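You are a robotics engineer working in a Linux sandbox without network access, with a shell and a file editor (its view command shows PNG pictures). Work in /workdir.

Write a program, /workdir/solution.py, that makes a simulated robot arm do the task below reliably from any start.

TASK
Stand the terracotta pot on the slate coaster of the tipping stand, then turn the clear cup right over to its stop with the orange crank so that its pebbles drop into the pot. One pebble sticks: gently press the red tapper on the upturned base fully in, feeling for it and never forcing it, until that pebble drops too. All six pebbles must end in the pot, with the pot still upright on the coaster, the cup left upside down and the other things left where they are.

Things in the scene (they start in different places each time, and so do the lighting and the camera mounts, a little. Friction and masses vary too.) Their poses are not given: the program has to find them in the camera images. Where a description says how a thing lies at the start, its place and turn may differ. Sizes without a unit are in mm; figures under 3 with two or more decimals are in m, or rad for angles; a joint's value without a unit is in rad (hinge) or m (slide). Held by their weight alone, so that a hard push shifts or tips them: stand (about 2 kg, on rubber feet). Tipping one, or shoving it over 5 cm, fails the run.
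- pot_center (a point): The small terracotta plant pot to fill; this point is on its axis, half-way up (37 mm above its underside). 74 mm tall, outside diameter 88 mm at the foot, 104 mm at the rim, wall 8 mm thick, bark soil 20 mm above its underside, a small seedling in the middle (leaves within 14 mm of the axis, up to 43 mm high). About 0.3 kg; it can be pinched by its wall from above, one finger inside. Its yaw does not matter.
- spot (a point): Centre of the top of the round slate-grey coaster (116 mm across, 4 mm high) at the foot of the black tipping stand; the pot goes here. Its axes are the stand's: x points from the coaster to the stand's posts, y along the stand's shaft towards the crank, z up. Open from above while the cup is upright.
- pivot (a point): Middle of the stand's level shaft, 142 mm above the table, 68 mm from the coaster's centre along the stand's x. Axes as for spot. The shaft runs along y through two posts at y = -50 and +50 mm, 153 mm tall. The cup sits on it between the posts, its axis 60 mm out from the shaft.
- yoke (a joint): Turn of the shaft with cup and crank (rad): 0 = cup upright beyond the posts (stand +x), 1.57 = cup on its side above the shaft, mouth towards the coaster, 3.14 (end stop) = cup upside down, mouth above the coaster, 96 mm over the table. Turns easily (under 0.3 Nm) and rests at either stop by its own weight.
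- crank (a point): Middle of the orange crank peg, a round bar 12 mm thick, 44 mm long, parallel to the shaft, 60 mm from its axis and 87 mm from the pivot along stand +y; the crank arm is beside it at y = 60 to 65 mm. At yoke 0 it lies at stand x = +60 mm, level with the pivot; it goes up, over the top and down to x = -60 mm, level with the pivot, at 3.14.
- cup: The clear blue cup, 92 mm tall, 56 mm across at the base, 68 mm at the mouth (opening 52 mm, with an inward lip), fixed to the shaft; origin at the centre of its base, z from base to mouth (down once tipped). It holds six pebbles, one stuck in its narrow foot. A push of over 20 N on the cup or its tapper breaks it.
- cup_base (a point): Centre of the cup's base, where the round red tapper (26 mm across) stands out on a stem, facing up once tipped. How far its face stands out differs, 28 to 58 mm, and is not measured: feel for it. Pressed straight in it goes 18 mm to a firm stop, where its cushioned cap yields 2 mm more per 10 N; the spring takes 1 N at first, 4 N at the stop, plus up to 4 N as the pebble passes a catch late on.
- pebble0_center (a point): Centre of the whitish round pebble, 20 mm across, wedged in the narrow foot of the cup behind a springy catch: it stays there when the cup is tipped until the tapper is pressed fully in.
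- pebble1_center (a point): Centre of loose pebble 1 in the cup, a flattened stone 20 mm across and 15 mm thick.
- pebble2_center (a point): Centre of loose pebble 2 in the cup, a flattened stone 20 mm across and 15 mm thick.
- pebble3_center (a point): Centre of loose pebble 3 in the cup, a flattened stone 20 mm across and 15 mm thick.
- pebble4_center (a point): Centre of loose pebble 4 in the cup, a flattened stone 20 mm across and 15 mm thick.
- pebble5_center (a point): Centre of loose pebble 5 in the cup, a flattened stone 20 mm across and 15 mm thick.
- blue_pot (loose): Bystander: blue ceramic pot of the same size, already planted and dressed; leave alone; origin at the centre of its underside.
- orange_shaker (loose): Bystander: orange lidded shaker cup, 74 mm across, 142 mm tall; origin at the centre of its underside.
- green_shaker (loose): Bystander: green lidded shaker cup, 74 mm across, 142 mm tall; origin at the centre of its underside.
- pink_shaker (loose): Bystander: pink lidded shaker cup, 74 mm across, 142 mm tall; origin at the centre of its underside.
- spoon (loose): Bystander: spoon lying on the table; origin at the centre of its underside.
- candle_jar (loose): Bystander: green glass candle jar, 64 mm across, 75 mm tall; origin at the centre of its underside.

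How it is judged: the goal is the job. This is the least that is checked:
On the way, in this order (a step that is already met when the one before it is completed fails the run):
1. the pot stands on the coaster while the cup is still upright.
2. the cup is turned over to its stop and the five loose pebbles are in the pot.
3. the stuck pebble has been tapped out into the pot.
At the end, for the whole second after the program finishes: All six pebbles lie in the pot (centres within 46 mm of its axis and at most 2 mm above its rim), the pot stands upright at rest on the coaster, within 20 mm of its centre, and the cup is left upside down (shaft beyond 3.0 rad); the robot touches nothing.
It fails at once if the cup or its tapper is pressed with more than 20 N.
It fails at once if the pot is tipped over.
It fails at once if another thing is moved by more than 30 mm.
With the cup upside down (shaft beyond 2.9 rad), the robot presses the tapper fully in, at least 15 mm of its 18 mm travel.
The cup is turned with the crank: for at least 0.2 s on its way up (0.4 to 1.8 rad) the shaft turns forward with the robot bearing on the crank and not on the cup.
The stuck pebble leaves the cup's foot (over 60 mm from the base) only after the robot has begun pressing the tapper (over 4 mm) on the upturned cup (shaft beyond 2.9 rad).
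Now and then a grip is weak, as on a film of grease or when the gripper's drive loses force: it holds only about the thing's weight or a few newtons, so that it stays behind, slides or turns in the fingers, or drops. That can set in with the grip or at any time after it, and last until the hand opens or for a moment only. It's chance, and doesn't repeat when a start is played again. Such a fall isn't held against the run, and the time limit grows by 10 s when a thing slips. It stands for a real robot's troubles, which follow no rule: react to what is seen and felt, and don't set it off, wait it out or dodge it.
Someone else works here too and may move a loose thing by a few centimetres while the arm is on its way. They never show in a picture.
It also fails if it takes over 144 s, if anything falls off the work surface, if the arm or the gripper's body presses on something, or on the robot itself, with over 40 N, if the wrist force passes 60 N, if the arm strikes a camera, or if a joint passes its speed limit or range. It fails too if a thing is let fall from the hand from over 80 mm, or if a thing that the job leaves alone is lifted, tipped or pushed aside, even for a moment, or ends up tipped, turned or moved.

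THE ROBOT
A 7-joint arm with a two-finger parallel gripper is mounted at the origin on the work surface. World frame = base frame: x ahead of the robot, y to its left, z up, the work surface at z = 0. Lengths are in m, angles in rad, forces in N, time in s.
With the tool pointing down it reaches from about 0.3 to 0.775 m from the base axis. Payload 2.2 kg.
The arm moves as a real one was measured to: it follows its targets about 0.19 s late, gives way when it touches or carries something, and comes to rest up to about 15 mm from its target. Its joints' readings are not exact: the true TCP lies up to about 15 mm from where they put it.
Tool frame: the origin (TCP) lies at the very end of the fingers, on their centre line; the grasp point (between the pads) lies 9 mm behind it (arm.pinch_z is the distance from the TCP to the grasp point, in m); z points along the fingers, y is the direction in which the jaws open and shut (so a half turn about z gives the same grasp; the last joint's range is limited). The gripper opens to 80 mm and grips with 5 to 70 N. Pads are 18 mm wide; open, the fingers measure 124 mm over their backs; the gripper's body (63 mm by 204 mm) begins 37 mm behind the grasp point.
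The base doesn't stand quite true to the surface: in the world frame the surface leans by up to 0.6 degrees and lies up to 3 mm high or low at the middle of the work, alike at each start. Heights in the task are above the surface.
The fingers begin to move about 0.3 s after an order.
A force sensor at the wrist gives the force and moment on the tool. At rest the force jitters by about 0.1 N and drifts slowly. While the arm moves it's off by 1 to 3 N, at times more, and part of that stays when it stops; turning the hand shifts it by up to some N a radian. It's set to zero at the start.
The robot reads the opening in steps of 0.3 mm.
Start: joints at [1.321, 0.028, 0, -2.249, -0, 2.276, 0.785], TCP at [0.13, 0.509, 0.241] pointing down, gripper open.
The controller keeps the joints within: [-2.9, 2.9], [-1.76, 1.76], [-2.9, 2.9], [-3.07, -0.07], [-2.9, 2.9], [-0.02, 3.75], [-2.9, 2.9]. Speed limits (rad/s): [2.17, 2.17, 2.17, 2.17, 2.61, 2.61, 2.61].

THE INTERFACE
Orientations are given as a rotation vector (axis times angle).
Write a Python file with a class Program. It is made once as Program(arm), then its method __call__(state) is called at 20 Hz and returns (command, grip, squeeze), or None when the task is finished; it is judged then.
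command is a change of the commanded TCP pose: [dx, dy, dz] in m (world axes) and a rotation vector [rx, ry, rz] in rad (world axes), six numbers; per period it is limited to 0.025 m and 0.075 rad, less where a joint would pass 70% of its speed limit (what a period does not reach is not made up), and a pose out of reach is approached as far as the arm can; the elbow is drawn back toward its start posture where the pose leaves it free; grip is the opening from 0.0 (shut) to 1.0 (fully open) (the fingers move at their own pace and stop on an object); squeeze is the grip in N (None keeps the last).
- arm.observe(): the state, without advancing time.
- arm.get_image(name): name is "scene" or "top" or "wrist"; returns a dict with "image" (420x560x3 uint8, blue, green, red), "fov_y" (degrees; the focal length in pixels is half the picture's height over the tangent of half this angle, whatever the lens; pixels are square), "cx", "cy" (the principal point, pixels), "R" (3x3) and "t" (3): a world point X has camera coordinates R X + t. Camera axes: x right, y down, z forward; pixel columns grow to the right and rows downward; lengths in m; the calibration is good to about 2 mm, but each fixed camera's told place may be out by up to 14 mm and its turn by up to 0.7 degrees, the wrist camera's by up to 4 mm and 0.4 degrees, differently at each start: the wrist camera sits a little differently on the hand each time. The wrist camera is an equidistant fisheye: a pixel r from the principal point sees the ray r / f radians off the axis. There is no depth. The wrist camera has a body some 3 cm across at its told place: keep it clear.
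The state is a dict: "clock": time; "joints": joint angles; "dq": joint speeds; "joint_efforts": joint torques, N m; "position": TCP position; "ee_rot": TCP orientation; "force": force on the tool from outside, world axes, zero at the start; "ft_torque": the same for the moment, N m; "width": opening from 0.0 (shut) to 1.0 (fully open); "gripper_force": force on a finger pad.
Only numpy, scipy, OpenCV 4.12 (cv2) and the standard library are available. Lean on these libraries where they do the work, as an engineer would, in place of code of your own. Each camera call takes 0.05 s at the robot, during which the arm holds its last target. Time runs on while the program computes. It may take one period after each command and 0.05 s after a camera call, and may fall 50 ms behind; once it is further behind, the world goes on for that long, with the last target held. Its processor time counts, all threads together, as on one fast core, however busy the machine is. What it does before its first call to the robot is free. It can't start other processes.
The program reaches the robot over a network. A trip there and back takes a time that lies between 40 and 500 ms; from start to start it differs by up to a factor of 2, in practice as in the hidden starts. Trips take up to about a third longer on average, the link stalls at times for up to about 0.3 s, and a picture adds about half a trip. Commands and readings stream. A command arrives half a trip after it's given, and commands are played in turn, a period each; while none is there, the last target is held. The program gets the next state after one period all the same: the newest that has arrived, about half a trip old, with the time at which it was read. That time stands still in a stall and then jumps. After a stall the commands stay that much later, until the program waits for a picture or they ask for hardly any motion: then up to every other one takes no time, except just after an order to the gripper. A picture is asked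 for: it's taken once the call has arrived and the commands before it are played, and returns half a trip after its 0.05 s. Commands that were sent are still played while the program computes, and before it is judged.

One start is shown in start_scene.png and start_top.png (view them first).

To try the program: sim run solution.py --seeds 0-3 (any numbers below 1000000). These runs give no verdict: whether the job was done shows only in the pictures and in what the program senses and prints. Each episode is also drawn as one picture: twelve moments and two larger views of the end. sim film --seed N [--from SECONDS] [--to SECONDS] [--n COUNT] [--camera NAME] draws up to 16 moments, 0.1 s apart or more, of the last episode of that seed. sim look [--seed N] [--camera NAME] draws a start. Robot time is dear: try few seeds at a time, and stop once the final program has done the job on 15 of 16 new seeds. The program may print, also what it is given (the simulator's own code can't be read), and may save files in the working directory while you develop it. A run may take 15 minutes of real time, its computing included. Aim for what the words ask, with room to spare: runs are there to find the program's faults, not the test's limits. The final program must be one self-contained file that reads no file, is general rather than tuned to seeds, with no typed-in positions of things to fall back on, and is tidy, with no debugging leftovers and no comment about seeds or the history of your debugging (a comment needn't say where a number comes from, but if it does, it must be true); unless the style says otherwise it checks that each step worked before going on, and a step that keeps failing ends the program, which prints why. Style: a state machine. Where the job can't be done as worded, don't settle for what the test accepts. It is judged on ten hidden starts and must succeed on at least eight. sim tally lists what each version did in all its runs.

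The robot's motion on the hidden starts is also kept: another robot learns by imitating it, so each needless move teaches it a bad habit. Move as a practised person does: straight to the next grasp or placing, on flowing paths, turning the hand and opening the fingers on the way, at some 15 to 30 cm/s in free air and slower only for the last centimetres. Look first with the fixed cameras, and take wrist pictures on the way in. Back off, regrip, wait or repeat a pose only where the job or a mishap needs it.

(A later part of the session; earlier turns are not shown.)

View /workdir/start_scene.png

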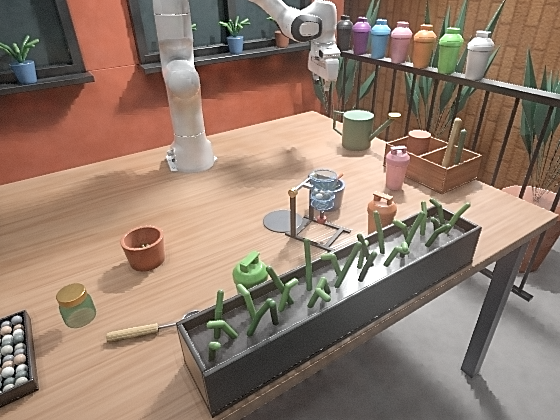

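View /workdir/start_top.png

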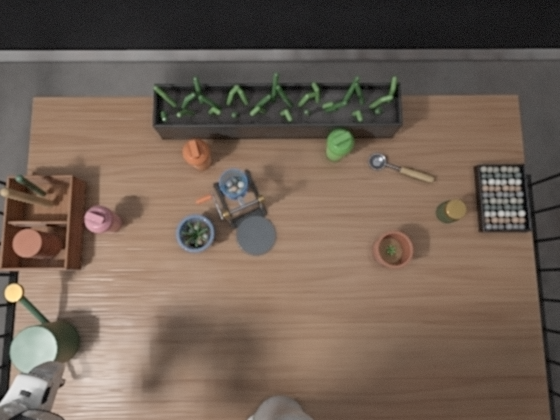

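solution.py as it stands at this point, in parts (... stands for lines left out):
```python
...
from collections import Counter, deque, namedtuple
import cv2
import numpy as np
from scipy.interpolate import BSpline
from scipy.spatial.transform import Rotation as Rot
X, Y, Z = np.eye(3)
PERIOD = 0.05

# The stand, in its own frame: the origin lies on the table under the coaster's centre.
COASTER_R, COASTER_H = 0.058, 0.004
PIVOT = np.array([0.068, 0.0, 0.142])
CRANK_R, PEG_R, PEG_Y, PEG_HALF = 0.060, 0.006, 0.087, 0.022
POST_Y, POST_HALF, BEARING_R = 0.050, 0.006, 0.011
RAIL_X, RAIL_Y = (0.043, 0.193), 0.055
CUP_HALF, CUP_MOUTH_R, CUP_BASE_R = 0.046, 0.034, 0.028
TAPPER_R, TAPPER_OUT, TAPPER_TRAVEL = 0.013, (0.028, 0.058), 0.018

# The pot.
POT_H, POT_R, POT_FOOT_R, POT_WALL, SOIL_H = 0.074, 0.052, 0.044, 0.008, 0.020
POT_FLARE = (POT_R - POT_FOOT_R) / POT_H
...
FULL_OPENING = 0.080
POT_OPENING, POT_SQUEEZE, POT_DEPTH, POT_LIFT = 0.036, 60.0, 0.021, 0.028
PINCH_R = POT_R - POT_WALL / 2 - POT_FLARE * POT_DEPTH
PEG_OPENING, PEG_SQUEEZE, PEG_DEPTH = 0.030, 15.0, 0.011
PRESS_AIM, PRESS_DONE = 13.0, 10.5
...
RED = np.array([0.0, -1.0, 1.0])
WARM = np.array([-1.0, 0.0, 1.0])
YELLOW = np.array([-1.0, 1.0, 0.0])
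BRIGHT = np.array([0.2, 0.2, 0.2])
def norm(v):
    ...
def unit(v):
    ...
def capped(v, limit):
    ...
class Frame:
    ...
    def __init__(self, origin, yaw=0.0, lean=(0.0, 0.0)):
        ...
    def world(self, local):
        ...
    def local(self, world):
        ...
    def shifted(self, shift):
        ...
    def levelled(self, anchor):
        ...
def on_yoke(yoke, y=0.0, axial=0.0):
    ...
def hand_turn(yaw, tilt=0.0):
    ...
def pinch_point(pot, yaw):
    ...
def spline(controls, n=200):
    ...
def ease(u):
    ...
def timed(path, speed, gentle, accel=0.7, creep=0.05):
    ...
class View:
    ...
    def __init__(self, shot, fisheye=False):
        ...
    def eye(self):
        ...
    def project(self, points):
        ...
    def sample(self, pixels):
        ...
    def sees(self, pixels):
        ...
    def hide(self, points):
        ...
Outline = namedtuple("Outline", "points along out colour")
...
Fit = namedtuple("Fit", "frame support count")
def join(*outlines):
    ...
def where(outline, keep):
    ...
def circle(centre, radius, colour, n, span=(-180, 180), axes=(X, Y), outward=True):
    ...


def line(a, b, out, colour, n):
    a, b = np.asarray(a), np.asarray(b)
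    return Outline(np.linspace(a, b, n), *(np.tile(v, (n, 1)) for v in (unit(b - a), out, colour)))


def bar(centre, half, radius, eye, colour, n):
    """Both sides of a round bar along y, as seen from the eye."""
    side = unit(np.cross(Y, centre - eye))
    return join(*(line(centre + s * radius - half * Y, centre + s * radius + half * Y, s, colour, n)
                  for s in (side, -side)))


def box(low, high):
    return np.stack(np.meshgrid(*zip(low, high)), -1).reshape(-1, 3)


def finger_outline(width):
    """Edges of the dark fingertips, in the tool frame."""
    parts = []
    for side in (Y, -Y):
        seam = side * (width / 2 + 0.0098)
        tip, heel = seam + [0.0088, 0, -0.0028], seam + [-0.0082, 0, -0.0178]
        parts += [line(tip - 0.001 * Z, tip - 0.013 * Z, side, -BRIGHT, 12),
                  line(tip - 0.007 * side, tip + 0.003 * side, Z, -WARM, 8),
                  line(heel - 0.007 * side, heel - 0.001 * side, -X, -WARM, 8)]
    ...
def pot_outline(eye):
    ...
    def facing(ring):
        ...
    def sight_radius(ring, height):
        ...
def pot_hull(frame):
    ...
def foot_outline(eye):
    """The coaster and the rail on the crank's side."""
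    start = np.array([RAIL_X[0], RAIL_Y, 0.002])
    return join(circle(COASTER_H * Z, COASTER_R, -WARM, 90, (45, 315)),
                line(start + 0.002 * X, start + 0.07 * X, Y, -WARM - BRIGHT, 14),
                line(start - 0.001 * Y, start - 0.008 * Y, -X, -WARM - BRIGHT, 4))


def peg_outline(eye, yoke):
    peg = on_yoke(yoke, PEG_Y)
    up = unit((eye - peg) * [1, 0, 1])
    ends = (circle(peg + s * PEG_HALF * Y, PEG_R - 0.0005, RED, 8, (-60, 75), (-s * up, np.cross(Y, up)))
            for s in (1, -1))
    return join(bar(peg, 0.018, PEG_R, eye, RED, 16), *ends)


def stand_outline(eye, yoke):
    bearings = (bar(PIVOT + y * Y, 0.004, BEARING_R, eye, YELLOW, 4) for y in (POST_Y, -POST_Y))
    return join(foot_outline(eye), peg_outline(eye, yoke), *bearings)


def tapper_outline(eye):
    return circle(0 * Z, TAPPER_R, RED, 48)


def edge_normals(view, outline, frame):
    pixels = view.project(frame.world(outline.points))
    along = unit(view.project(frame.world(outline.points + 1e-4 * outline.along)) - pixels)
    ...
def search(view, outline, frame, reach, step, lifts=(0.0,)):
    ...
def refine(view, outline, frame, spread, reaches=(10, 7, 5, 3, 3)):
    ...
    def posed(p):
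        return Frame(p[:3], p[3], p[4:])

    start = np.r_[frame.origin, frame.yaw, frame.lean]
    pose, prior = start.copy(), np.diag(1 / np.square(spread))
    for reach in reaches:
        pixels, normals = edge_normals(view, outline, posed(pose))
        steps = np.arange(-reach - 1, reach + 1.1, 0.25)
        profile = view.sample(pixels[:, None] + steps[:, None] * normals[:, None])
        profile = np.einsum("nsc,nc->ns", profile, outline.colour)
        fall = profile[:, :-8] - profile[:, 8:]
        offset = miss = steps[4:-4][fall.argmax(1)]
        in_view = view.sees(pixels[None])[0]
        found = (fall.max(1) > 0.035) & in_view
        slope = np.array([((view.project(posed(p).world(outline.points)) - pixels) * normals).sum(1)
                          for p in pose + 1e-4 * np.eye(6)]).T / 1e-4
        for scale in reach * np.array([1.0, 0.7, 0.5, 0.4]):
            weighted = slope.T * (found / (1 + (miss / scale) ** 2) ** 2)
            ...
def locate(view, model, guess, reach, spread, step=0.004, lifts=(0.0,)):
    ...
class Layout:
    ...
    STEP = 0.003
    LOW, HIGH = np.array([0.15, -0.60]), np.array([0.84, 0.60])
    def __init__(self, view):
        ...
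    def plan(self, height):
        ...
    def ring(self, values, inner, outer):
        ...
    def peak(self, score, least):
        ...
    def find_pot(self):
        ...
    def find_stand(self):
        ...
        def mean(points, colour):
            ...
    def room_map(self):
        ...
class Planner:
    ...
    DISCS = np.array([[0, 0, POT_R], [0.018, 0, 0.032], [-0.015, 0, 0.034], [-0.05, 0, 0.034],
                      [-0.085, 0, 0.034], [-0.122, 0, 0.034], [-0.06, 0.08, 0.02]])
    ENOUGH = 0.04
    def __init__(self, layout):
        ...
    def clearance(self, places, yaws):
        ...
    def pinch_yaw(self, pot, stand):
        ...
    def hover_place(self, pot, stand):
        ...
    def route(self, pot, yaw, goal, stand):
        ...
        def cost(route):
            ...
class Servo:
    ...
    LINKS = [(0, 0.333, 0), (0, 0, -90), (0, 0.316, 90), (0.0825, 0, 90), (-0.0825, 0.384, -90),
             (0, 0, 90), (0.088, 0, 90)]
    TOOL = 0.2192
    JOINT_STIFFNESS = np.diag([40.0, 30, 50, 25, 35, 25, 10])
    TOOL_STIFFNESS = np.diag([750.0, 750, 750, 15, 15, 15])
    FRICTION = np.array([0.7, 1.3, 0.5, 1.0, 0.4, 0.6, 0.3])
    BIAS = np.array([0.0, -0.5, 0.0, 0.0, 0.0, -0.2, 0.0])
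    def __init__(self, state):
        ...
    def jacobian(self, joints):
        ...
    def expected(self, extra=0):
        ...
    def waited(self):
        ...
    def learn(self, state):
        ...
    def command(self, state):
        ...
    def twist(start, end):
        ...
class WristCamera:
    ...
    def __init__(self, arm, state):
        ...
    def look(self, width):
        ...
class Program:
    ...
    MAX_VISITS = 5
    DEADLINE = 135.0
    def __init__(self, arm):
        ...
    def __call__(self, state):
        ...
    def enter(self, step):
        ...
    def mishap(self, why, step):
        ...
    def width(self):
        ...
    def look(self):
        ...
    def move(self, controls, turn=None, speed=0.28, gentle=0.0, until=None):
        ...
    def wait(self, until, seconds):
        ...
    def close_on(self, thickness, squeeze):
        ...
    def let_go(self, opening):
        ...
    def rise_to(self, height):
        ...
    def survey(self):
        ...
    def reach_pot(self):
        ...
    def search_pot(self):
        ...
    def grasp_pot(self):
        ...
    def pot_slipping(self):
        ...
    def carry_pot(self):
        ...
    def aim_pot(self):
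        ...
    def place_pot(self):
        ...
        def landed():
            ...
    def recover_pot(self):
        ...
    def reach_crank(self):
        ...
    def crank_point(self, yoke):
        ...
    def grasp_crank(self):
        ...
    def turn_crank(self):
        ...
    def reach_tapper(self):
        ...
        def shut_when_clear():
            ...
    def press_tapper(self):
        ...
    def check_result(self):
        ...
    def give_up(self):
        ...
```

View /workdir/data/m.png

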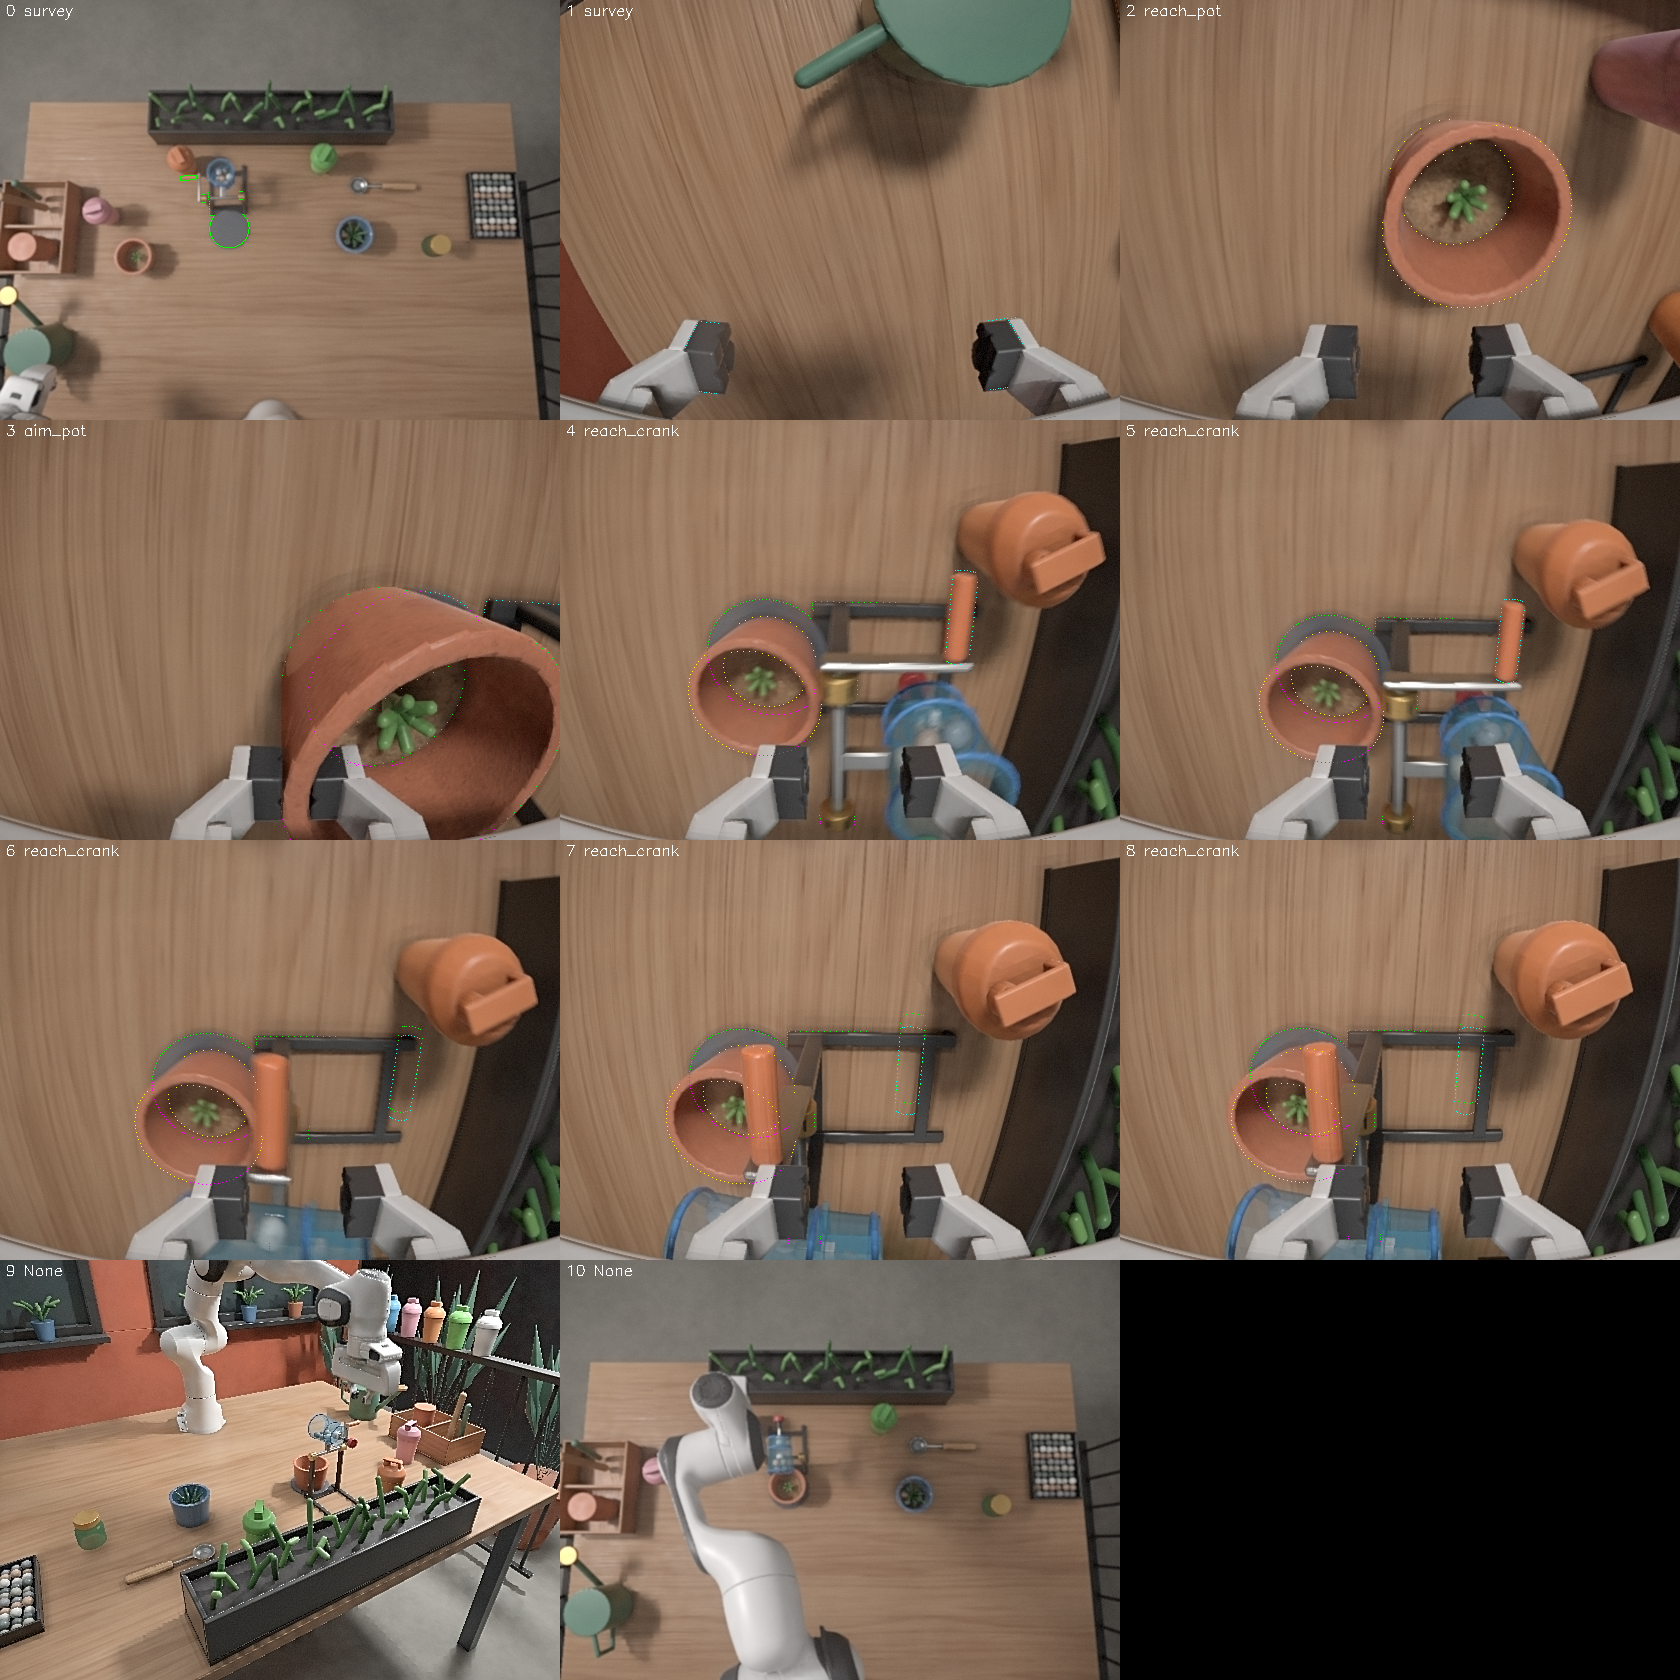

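```bash
cd /workdir; cat > dev/a8.py <<'E'
import sys; sys.path.insert(0,'/workdir')
from solution import *
import pickle,glob,time
np.set_printoptions(precision=1,suppress=True,linewidth=220)
log,shots=pickle.load(open(sorted(glob.glob('data/exp_*'))[-1],'rb'))
L=pickle.load(open(sorted(glob.glob('data/run_*'))[0],'rb'))
ims=[]
for s in (shots[6],shots[7],shots[9],L['shots'][4]):
    v=View(s,True)
    f=locate(v,lambda e:stand_outline(e,0.),Frame([.560,.113,.008],.06),.016,[0.02, 0.02, 0.01, 0.05, 0.015, 0.015]); g=f.frame
    print(g.origin*1000,np.degrees([g.yaw,*g.lean]),g.world(on_yoke(0,PEG_Y))*1000,f.support)
    k=4; im=cv2.resize(s['image'],None,fx=k,fy=k,interpolation=cv2.INTER_CUBIC)
    o=join(stand_outline(g.local(v.eye),0.),circle(on_yoke(0,0,CUP_HALF),CUP_MOUTH_R,RED,60),circle(on_yoke(0,0,-CUP_HALF),CUP_BASE_R,RED,60))
    for p in v.project(g.world(o.points)): cv2.circle(im,tuple(((p+.5)*k-.5).round().astype(int).tolist()),1,(0,255,0),-1)
    u=v.project(g.world([.1,.03,.1])).astype(int); u[1]=min(u[1],300)
    ims.append(im[(u[1]-120)*k:(u[1]+120)*k,(u[0]-120)*k:(u[0]+120)*k])
cv2.imwrite('data/z.png',np.vstack([np.hstack(ims[:2]),np.hstack(ims[2:])]))
E
python3 dev/a8.py
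```

View /workdir/data/z.png

```text
[560.5 113.2  10.5] [ 2.9 -0.7 -1.3] [680.7 208.5 154. ] 0.8837209302325582
[561.5 113.4  10.7] [ 2.9 -1.5 -1.4] [681.5 210.4 153.2] 0.8353658536585366
[560.3 109.    8.1] [ 2.8 -1.1 -1. ] [681.4 204.7 150.5] 0.8662790697674418
[560.7 112.1   3.3] [ 2.7 -0.6 -0.6] [683.  206.4 145.6] 0.5581395348837209
```

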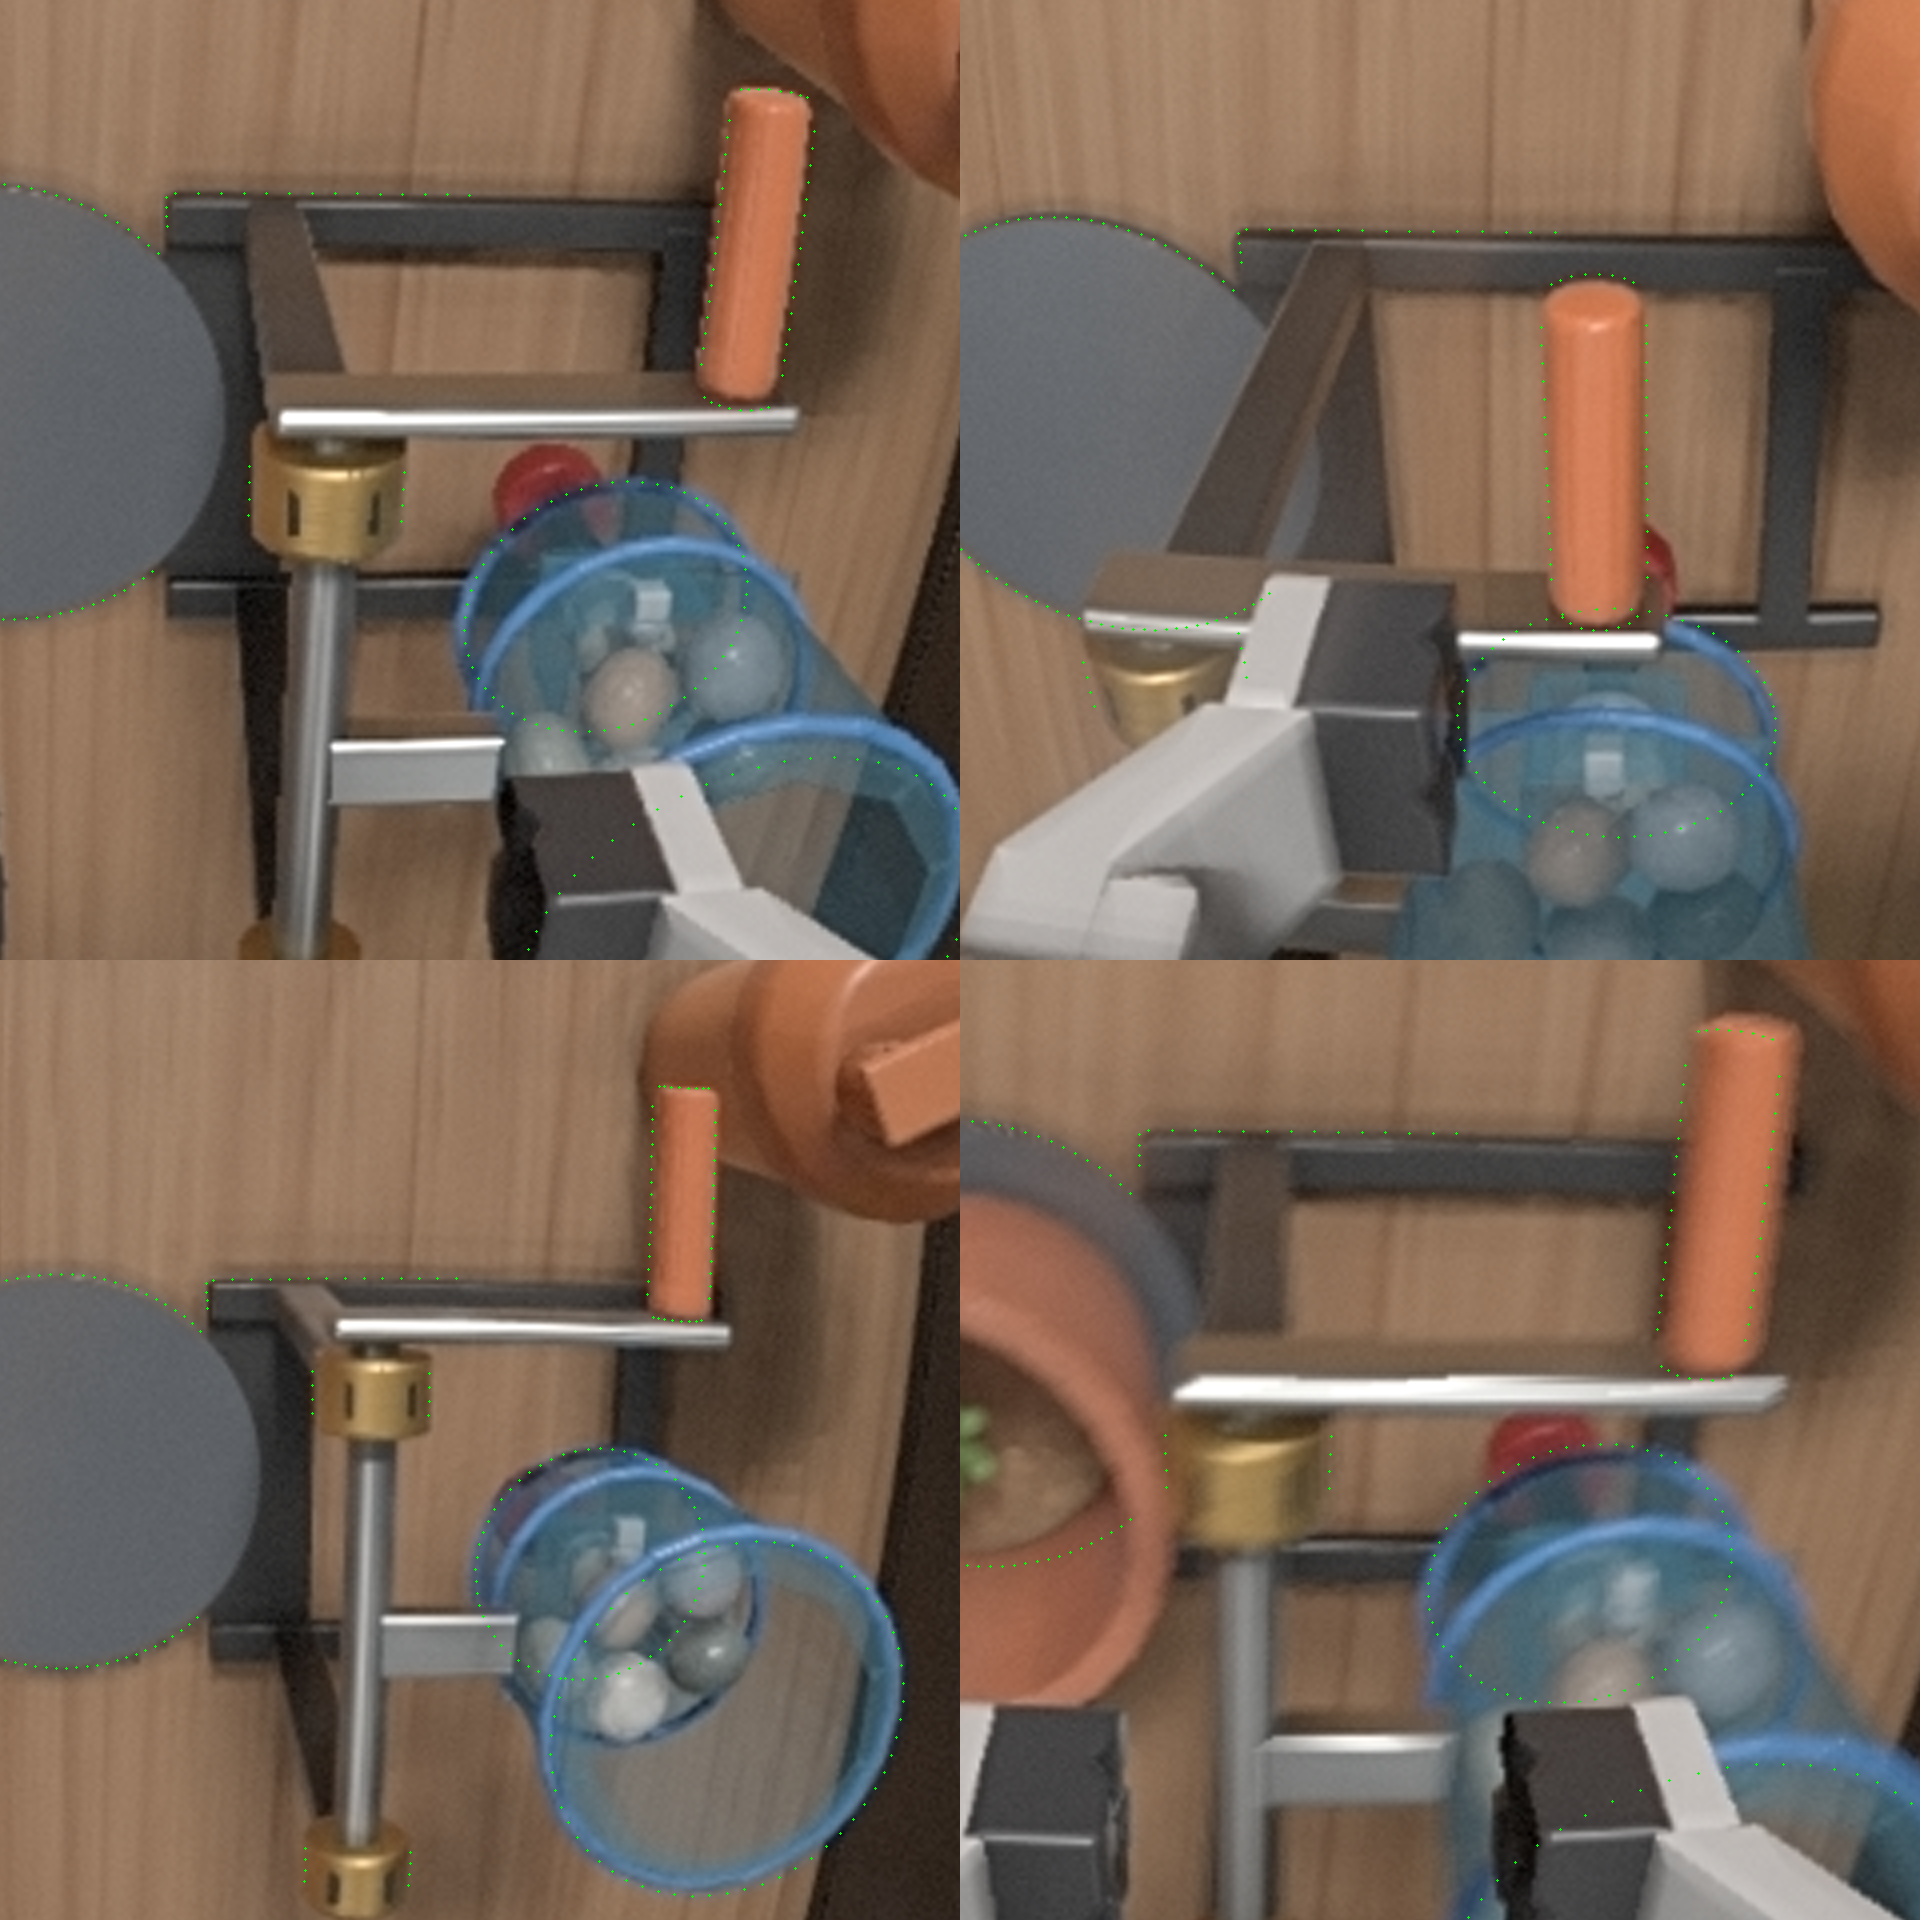

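```bash
cd /workdir; python3 - <<'E'
s=open('solution.py').read()
def rep(a,b,n=1):
    global s
    assert s.count(a)>=1,a
    s=s.replace(a,b)
a=s.index('def bar('); b=s.index('def box(')
s=s[:a]+'''def bar(centre, half, radius, eye, colour, n):
    """Sides and ends of a round bar along y, as seen from the eye."""
    up = unit((eye - centre) * [1, 0, 1])
    side = np.cross(Y, up)
    parts = []
    for s in (1, -1):
        edge, end = centre + s * radius * side, centre + s * half * Y
        parts.append(line(edge - 0.7 * half * Y, edge + 0.7 * half * Y, s * side, colour, n))
        across = -s * up * np.sign(eye[1] - end[1])
        arc = circle(end, radius - 0.001, colour, 7, (-45, 60), (across, side))
        parts.append(arc._replace(out=np.tile(s * Y, (7, 1))))
    return join(*parts)


'''+s[b:]
a=s.index('def peg_outline'); b=s.index('def tapper_outline')
s=s[:a]+'''def peg_outline(eye, yoke):
    return bar(on_yoke(yoke, PEG_Y), PEG_HALF - 0.0003, PEG_R - 0.0002, eye, WARM + BRIGHT, 14)


def frame_outline(eye):
    """The parts of the stand that do not turn."""
    return join(foot_outline(eye), *(bar(PIVOT + y * Y, BEARING_HALF, BEARING_R, eye, YELLOW, 5)
                                     for y in (POST_Y, -POST_Y)))


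def stand_outline(eye, yoke):
    return join(frame_outline(eye), peg_outline(eye, yoke))


'''+s[b:]
rep('POST_Y, POST_HALF, BEARING_R = 0.050, 0.006, 0.011','POST_Y, BEARING_HALF, BEARING_R = 0.050, 0.007, 0.011')
rep('weighted = slope.T * (found','weighted = 0.25 * slope.T * (found')
open('solution.py','w').write(s)
E
cat > dev/a9.py <<'E'
import sys; sys.path.insert(0,'/workdir')
import solution as S
from solution import *
import pickle,glob,time
np.set_printoptions(precision=1,suppress=True,linewidth=220)
log,shots=pickle.load(open(sorted(glob.glob('data/exp_*'))[-1],'rb'))
L=pickle.load(open(sorted(glob.glob('data/run_*'))[0],'rb'))
for h,r in ((.006,.011),(.007,.0105),(.007,.011),(.008,.011)):
  S.BEARING_HALF=h; S.BEARING_R=r; print(h,r)
  for s in (shots[5],shots[6],shots[7],shots[9],L['shots'][4],L['shots'][5]):
    v=View(s,True)
    f=locate(v,lambda e:stand_outline(e,0.),Frame([.560,.113,.005],.06),.016,[0.02, 0.02, 0.01, 0.05, 0.015, 0.015]); g=f.frame
    print(g.origin*1000,np.degrees([g.yaw,*g.lean]),g.world(on_yoke(0,PEG_Y))*1000,f.count)
E
python3 dev/a9.py; python3 dev/a8.py
```

View /workdir/data/z.png

```text
0.006 0.011
[558.9 114.    8.3] [ 3.  -0.4 -0.8] [680.2 208.5 151.4] 151
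[560.4 113.   10. ] [ 3.4 -0.5 -1.2] [680.1 208.6 153.7] 187
[560.9 112.8   9.6] [ 3.1 -1.1 -1. ] [681.6 209.4 151.8] 135
[560.4 109.2   9. ] [ 2.8 -0.8 -1. ] [681.5 204.4 151.8] 180
[561.9 113.7  10.2] [ 3.2 -1.  -0.9] [682.6 210.3 152.5] 118
[561.5 111.6   8.2] [ 2.8  0.2 -0.9] [682.9 204.  152.5] 118
0.007 0.0105
[558.9 114.2   8.6] [ 2.9 -0.8 -1. ] [679.9 209.5 151.5] 162
[560.3 112.9   9.6] [ 3.1 -0.7 -1.1] [680.6 208.5 152.8] 184
[560.9 112.8   9.6] [ 3.1 -1.1 -1. ] [681.6 209.4 151.7] 135
[560.2 109.1   8.3] [ 2.6 -0.9 -0.8] [682.1 204.  150.5] 181
[561.9 113.7   9.8] [ 3.1 -1.2 -1.1] [682.4 210.2 152.2] 121
[561.8 111.9  10.8] [ 3.2 -1.1 -1.1] [682.  208.5 153.5] 121
0.007 0.011
[558.9 114.1   8.6] [ 2.9 -0.8 -0.7] [680.6 209.3 150.9] 156
[560.2 112.7   9.4] [ 3.2 -0.7 -1.1] [680.5 208.5 152.5] 182
[560.5 112.4   8.9] [ 3.  -1.2 -0.9] [681.6 208.9 150.8] 134
[560.4 109.2   8.7] [ 2.7 -0.9 -1. ] [681.7 204.4 151.2] 182
[561.8 113.6   9.5] [ 2.9 -1.3 -0.9] [683.  210.1 151.4] 119
[561.8 111.7  10.4] [ 3.2 -1.  -1. ] [682.3 208.2 152.8] 120
0.008 0.011
[559.  114.2   8.4] [ 2.7 -1.  -0.6] [681.3 209.6 150. ] 155
[560.1 112.5   8.6] [ 2.9 -1.  -1.1] [680.8 208.3 151.4] 183
[560.9 112.8   9.6] [ 3.1 -1.2 -1. ] [681.6 209.4 151.7] 134
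[560.2 109.    7.8] [ 2.5 -1.1 -0.8] [682.2 204.3 149.8] 179
[561.4 113.3   8.5] [ 2.8 -1.3 -0.8] [683.1 209.7 150. ] 116
[561.6 111.6   9.9] [ 3.1 -1.  -0.9] [682.4 208.  152.1] 120
[560.3 112.7   9.2] [ 3.2 -0.7 -1.1] [680.5 208.4 152.4] 0.9242424242424242
[560.6 112.5   9.1] [ 3.  -1.2 -0.9] [681.6 209.1 151.1] 0.7758620689655172
[560.3 109.1   8.6] [ 2.7 -0.9 -0.9] [681.7 204.4 151.1] 0.9191919191919192
[561.8 113.6   9.6] [ 3.  -1.2 -0.9] [682.9 210.1 151.5] 0.6060606060606061
```

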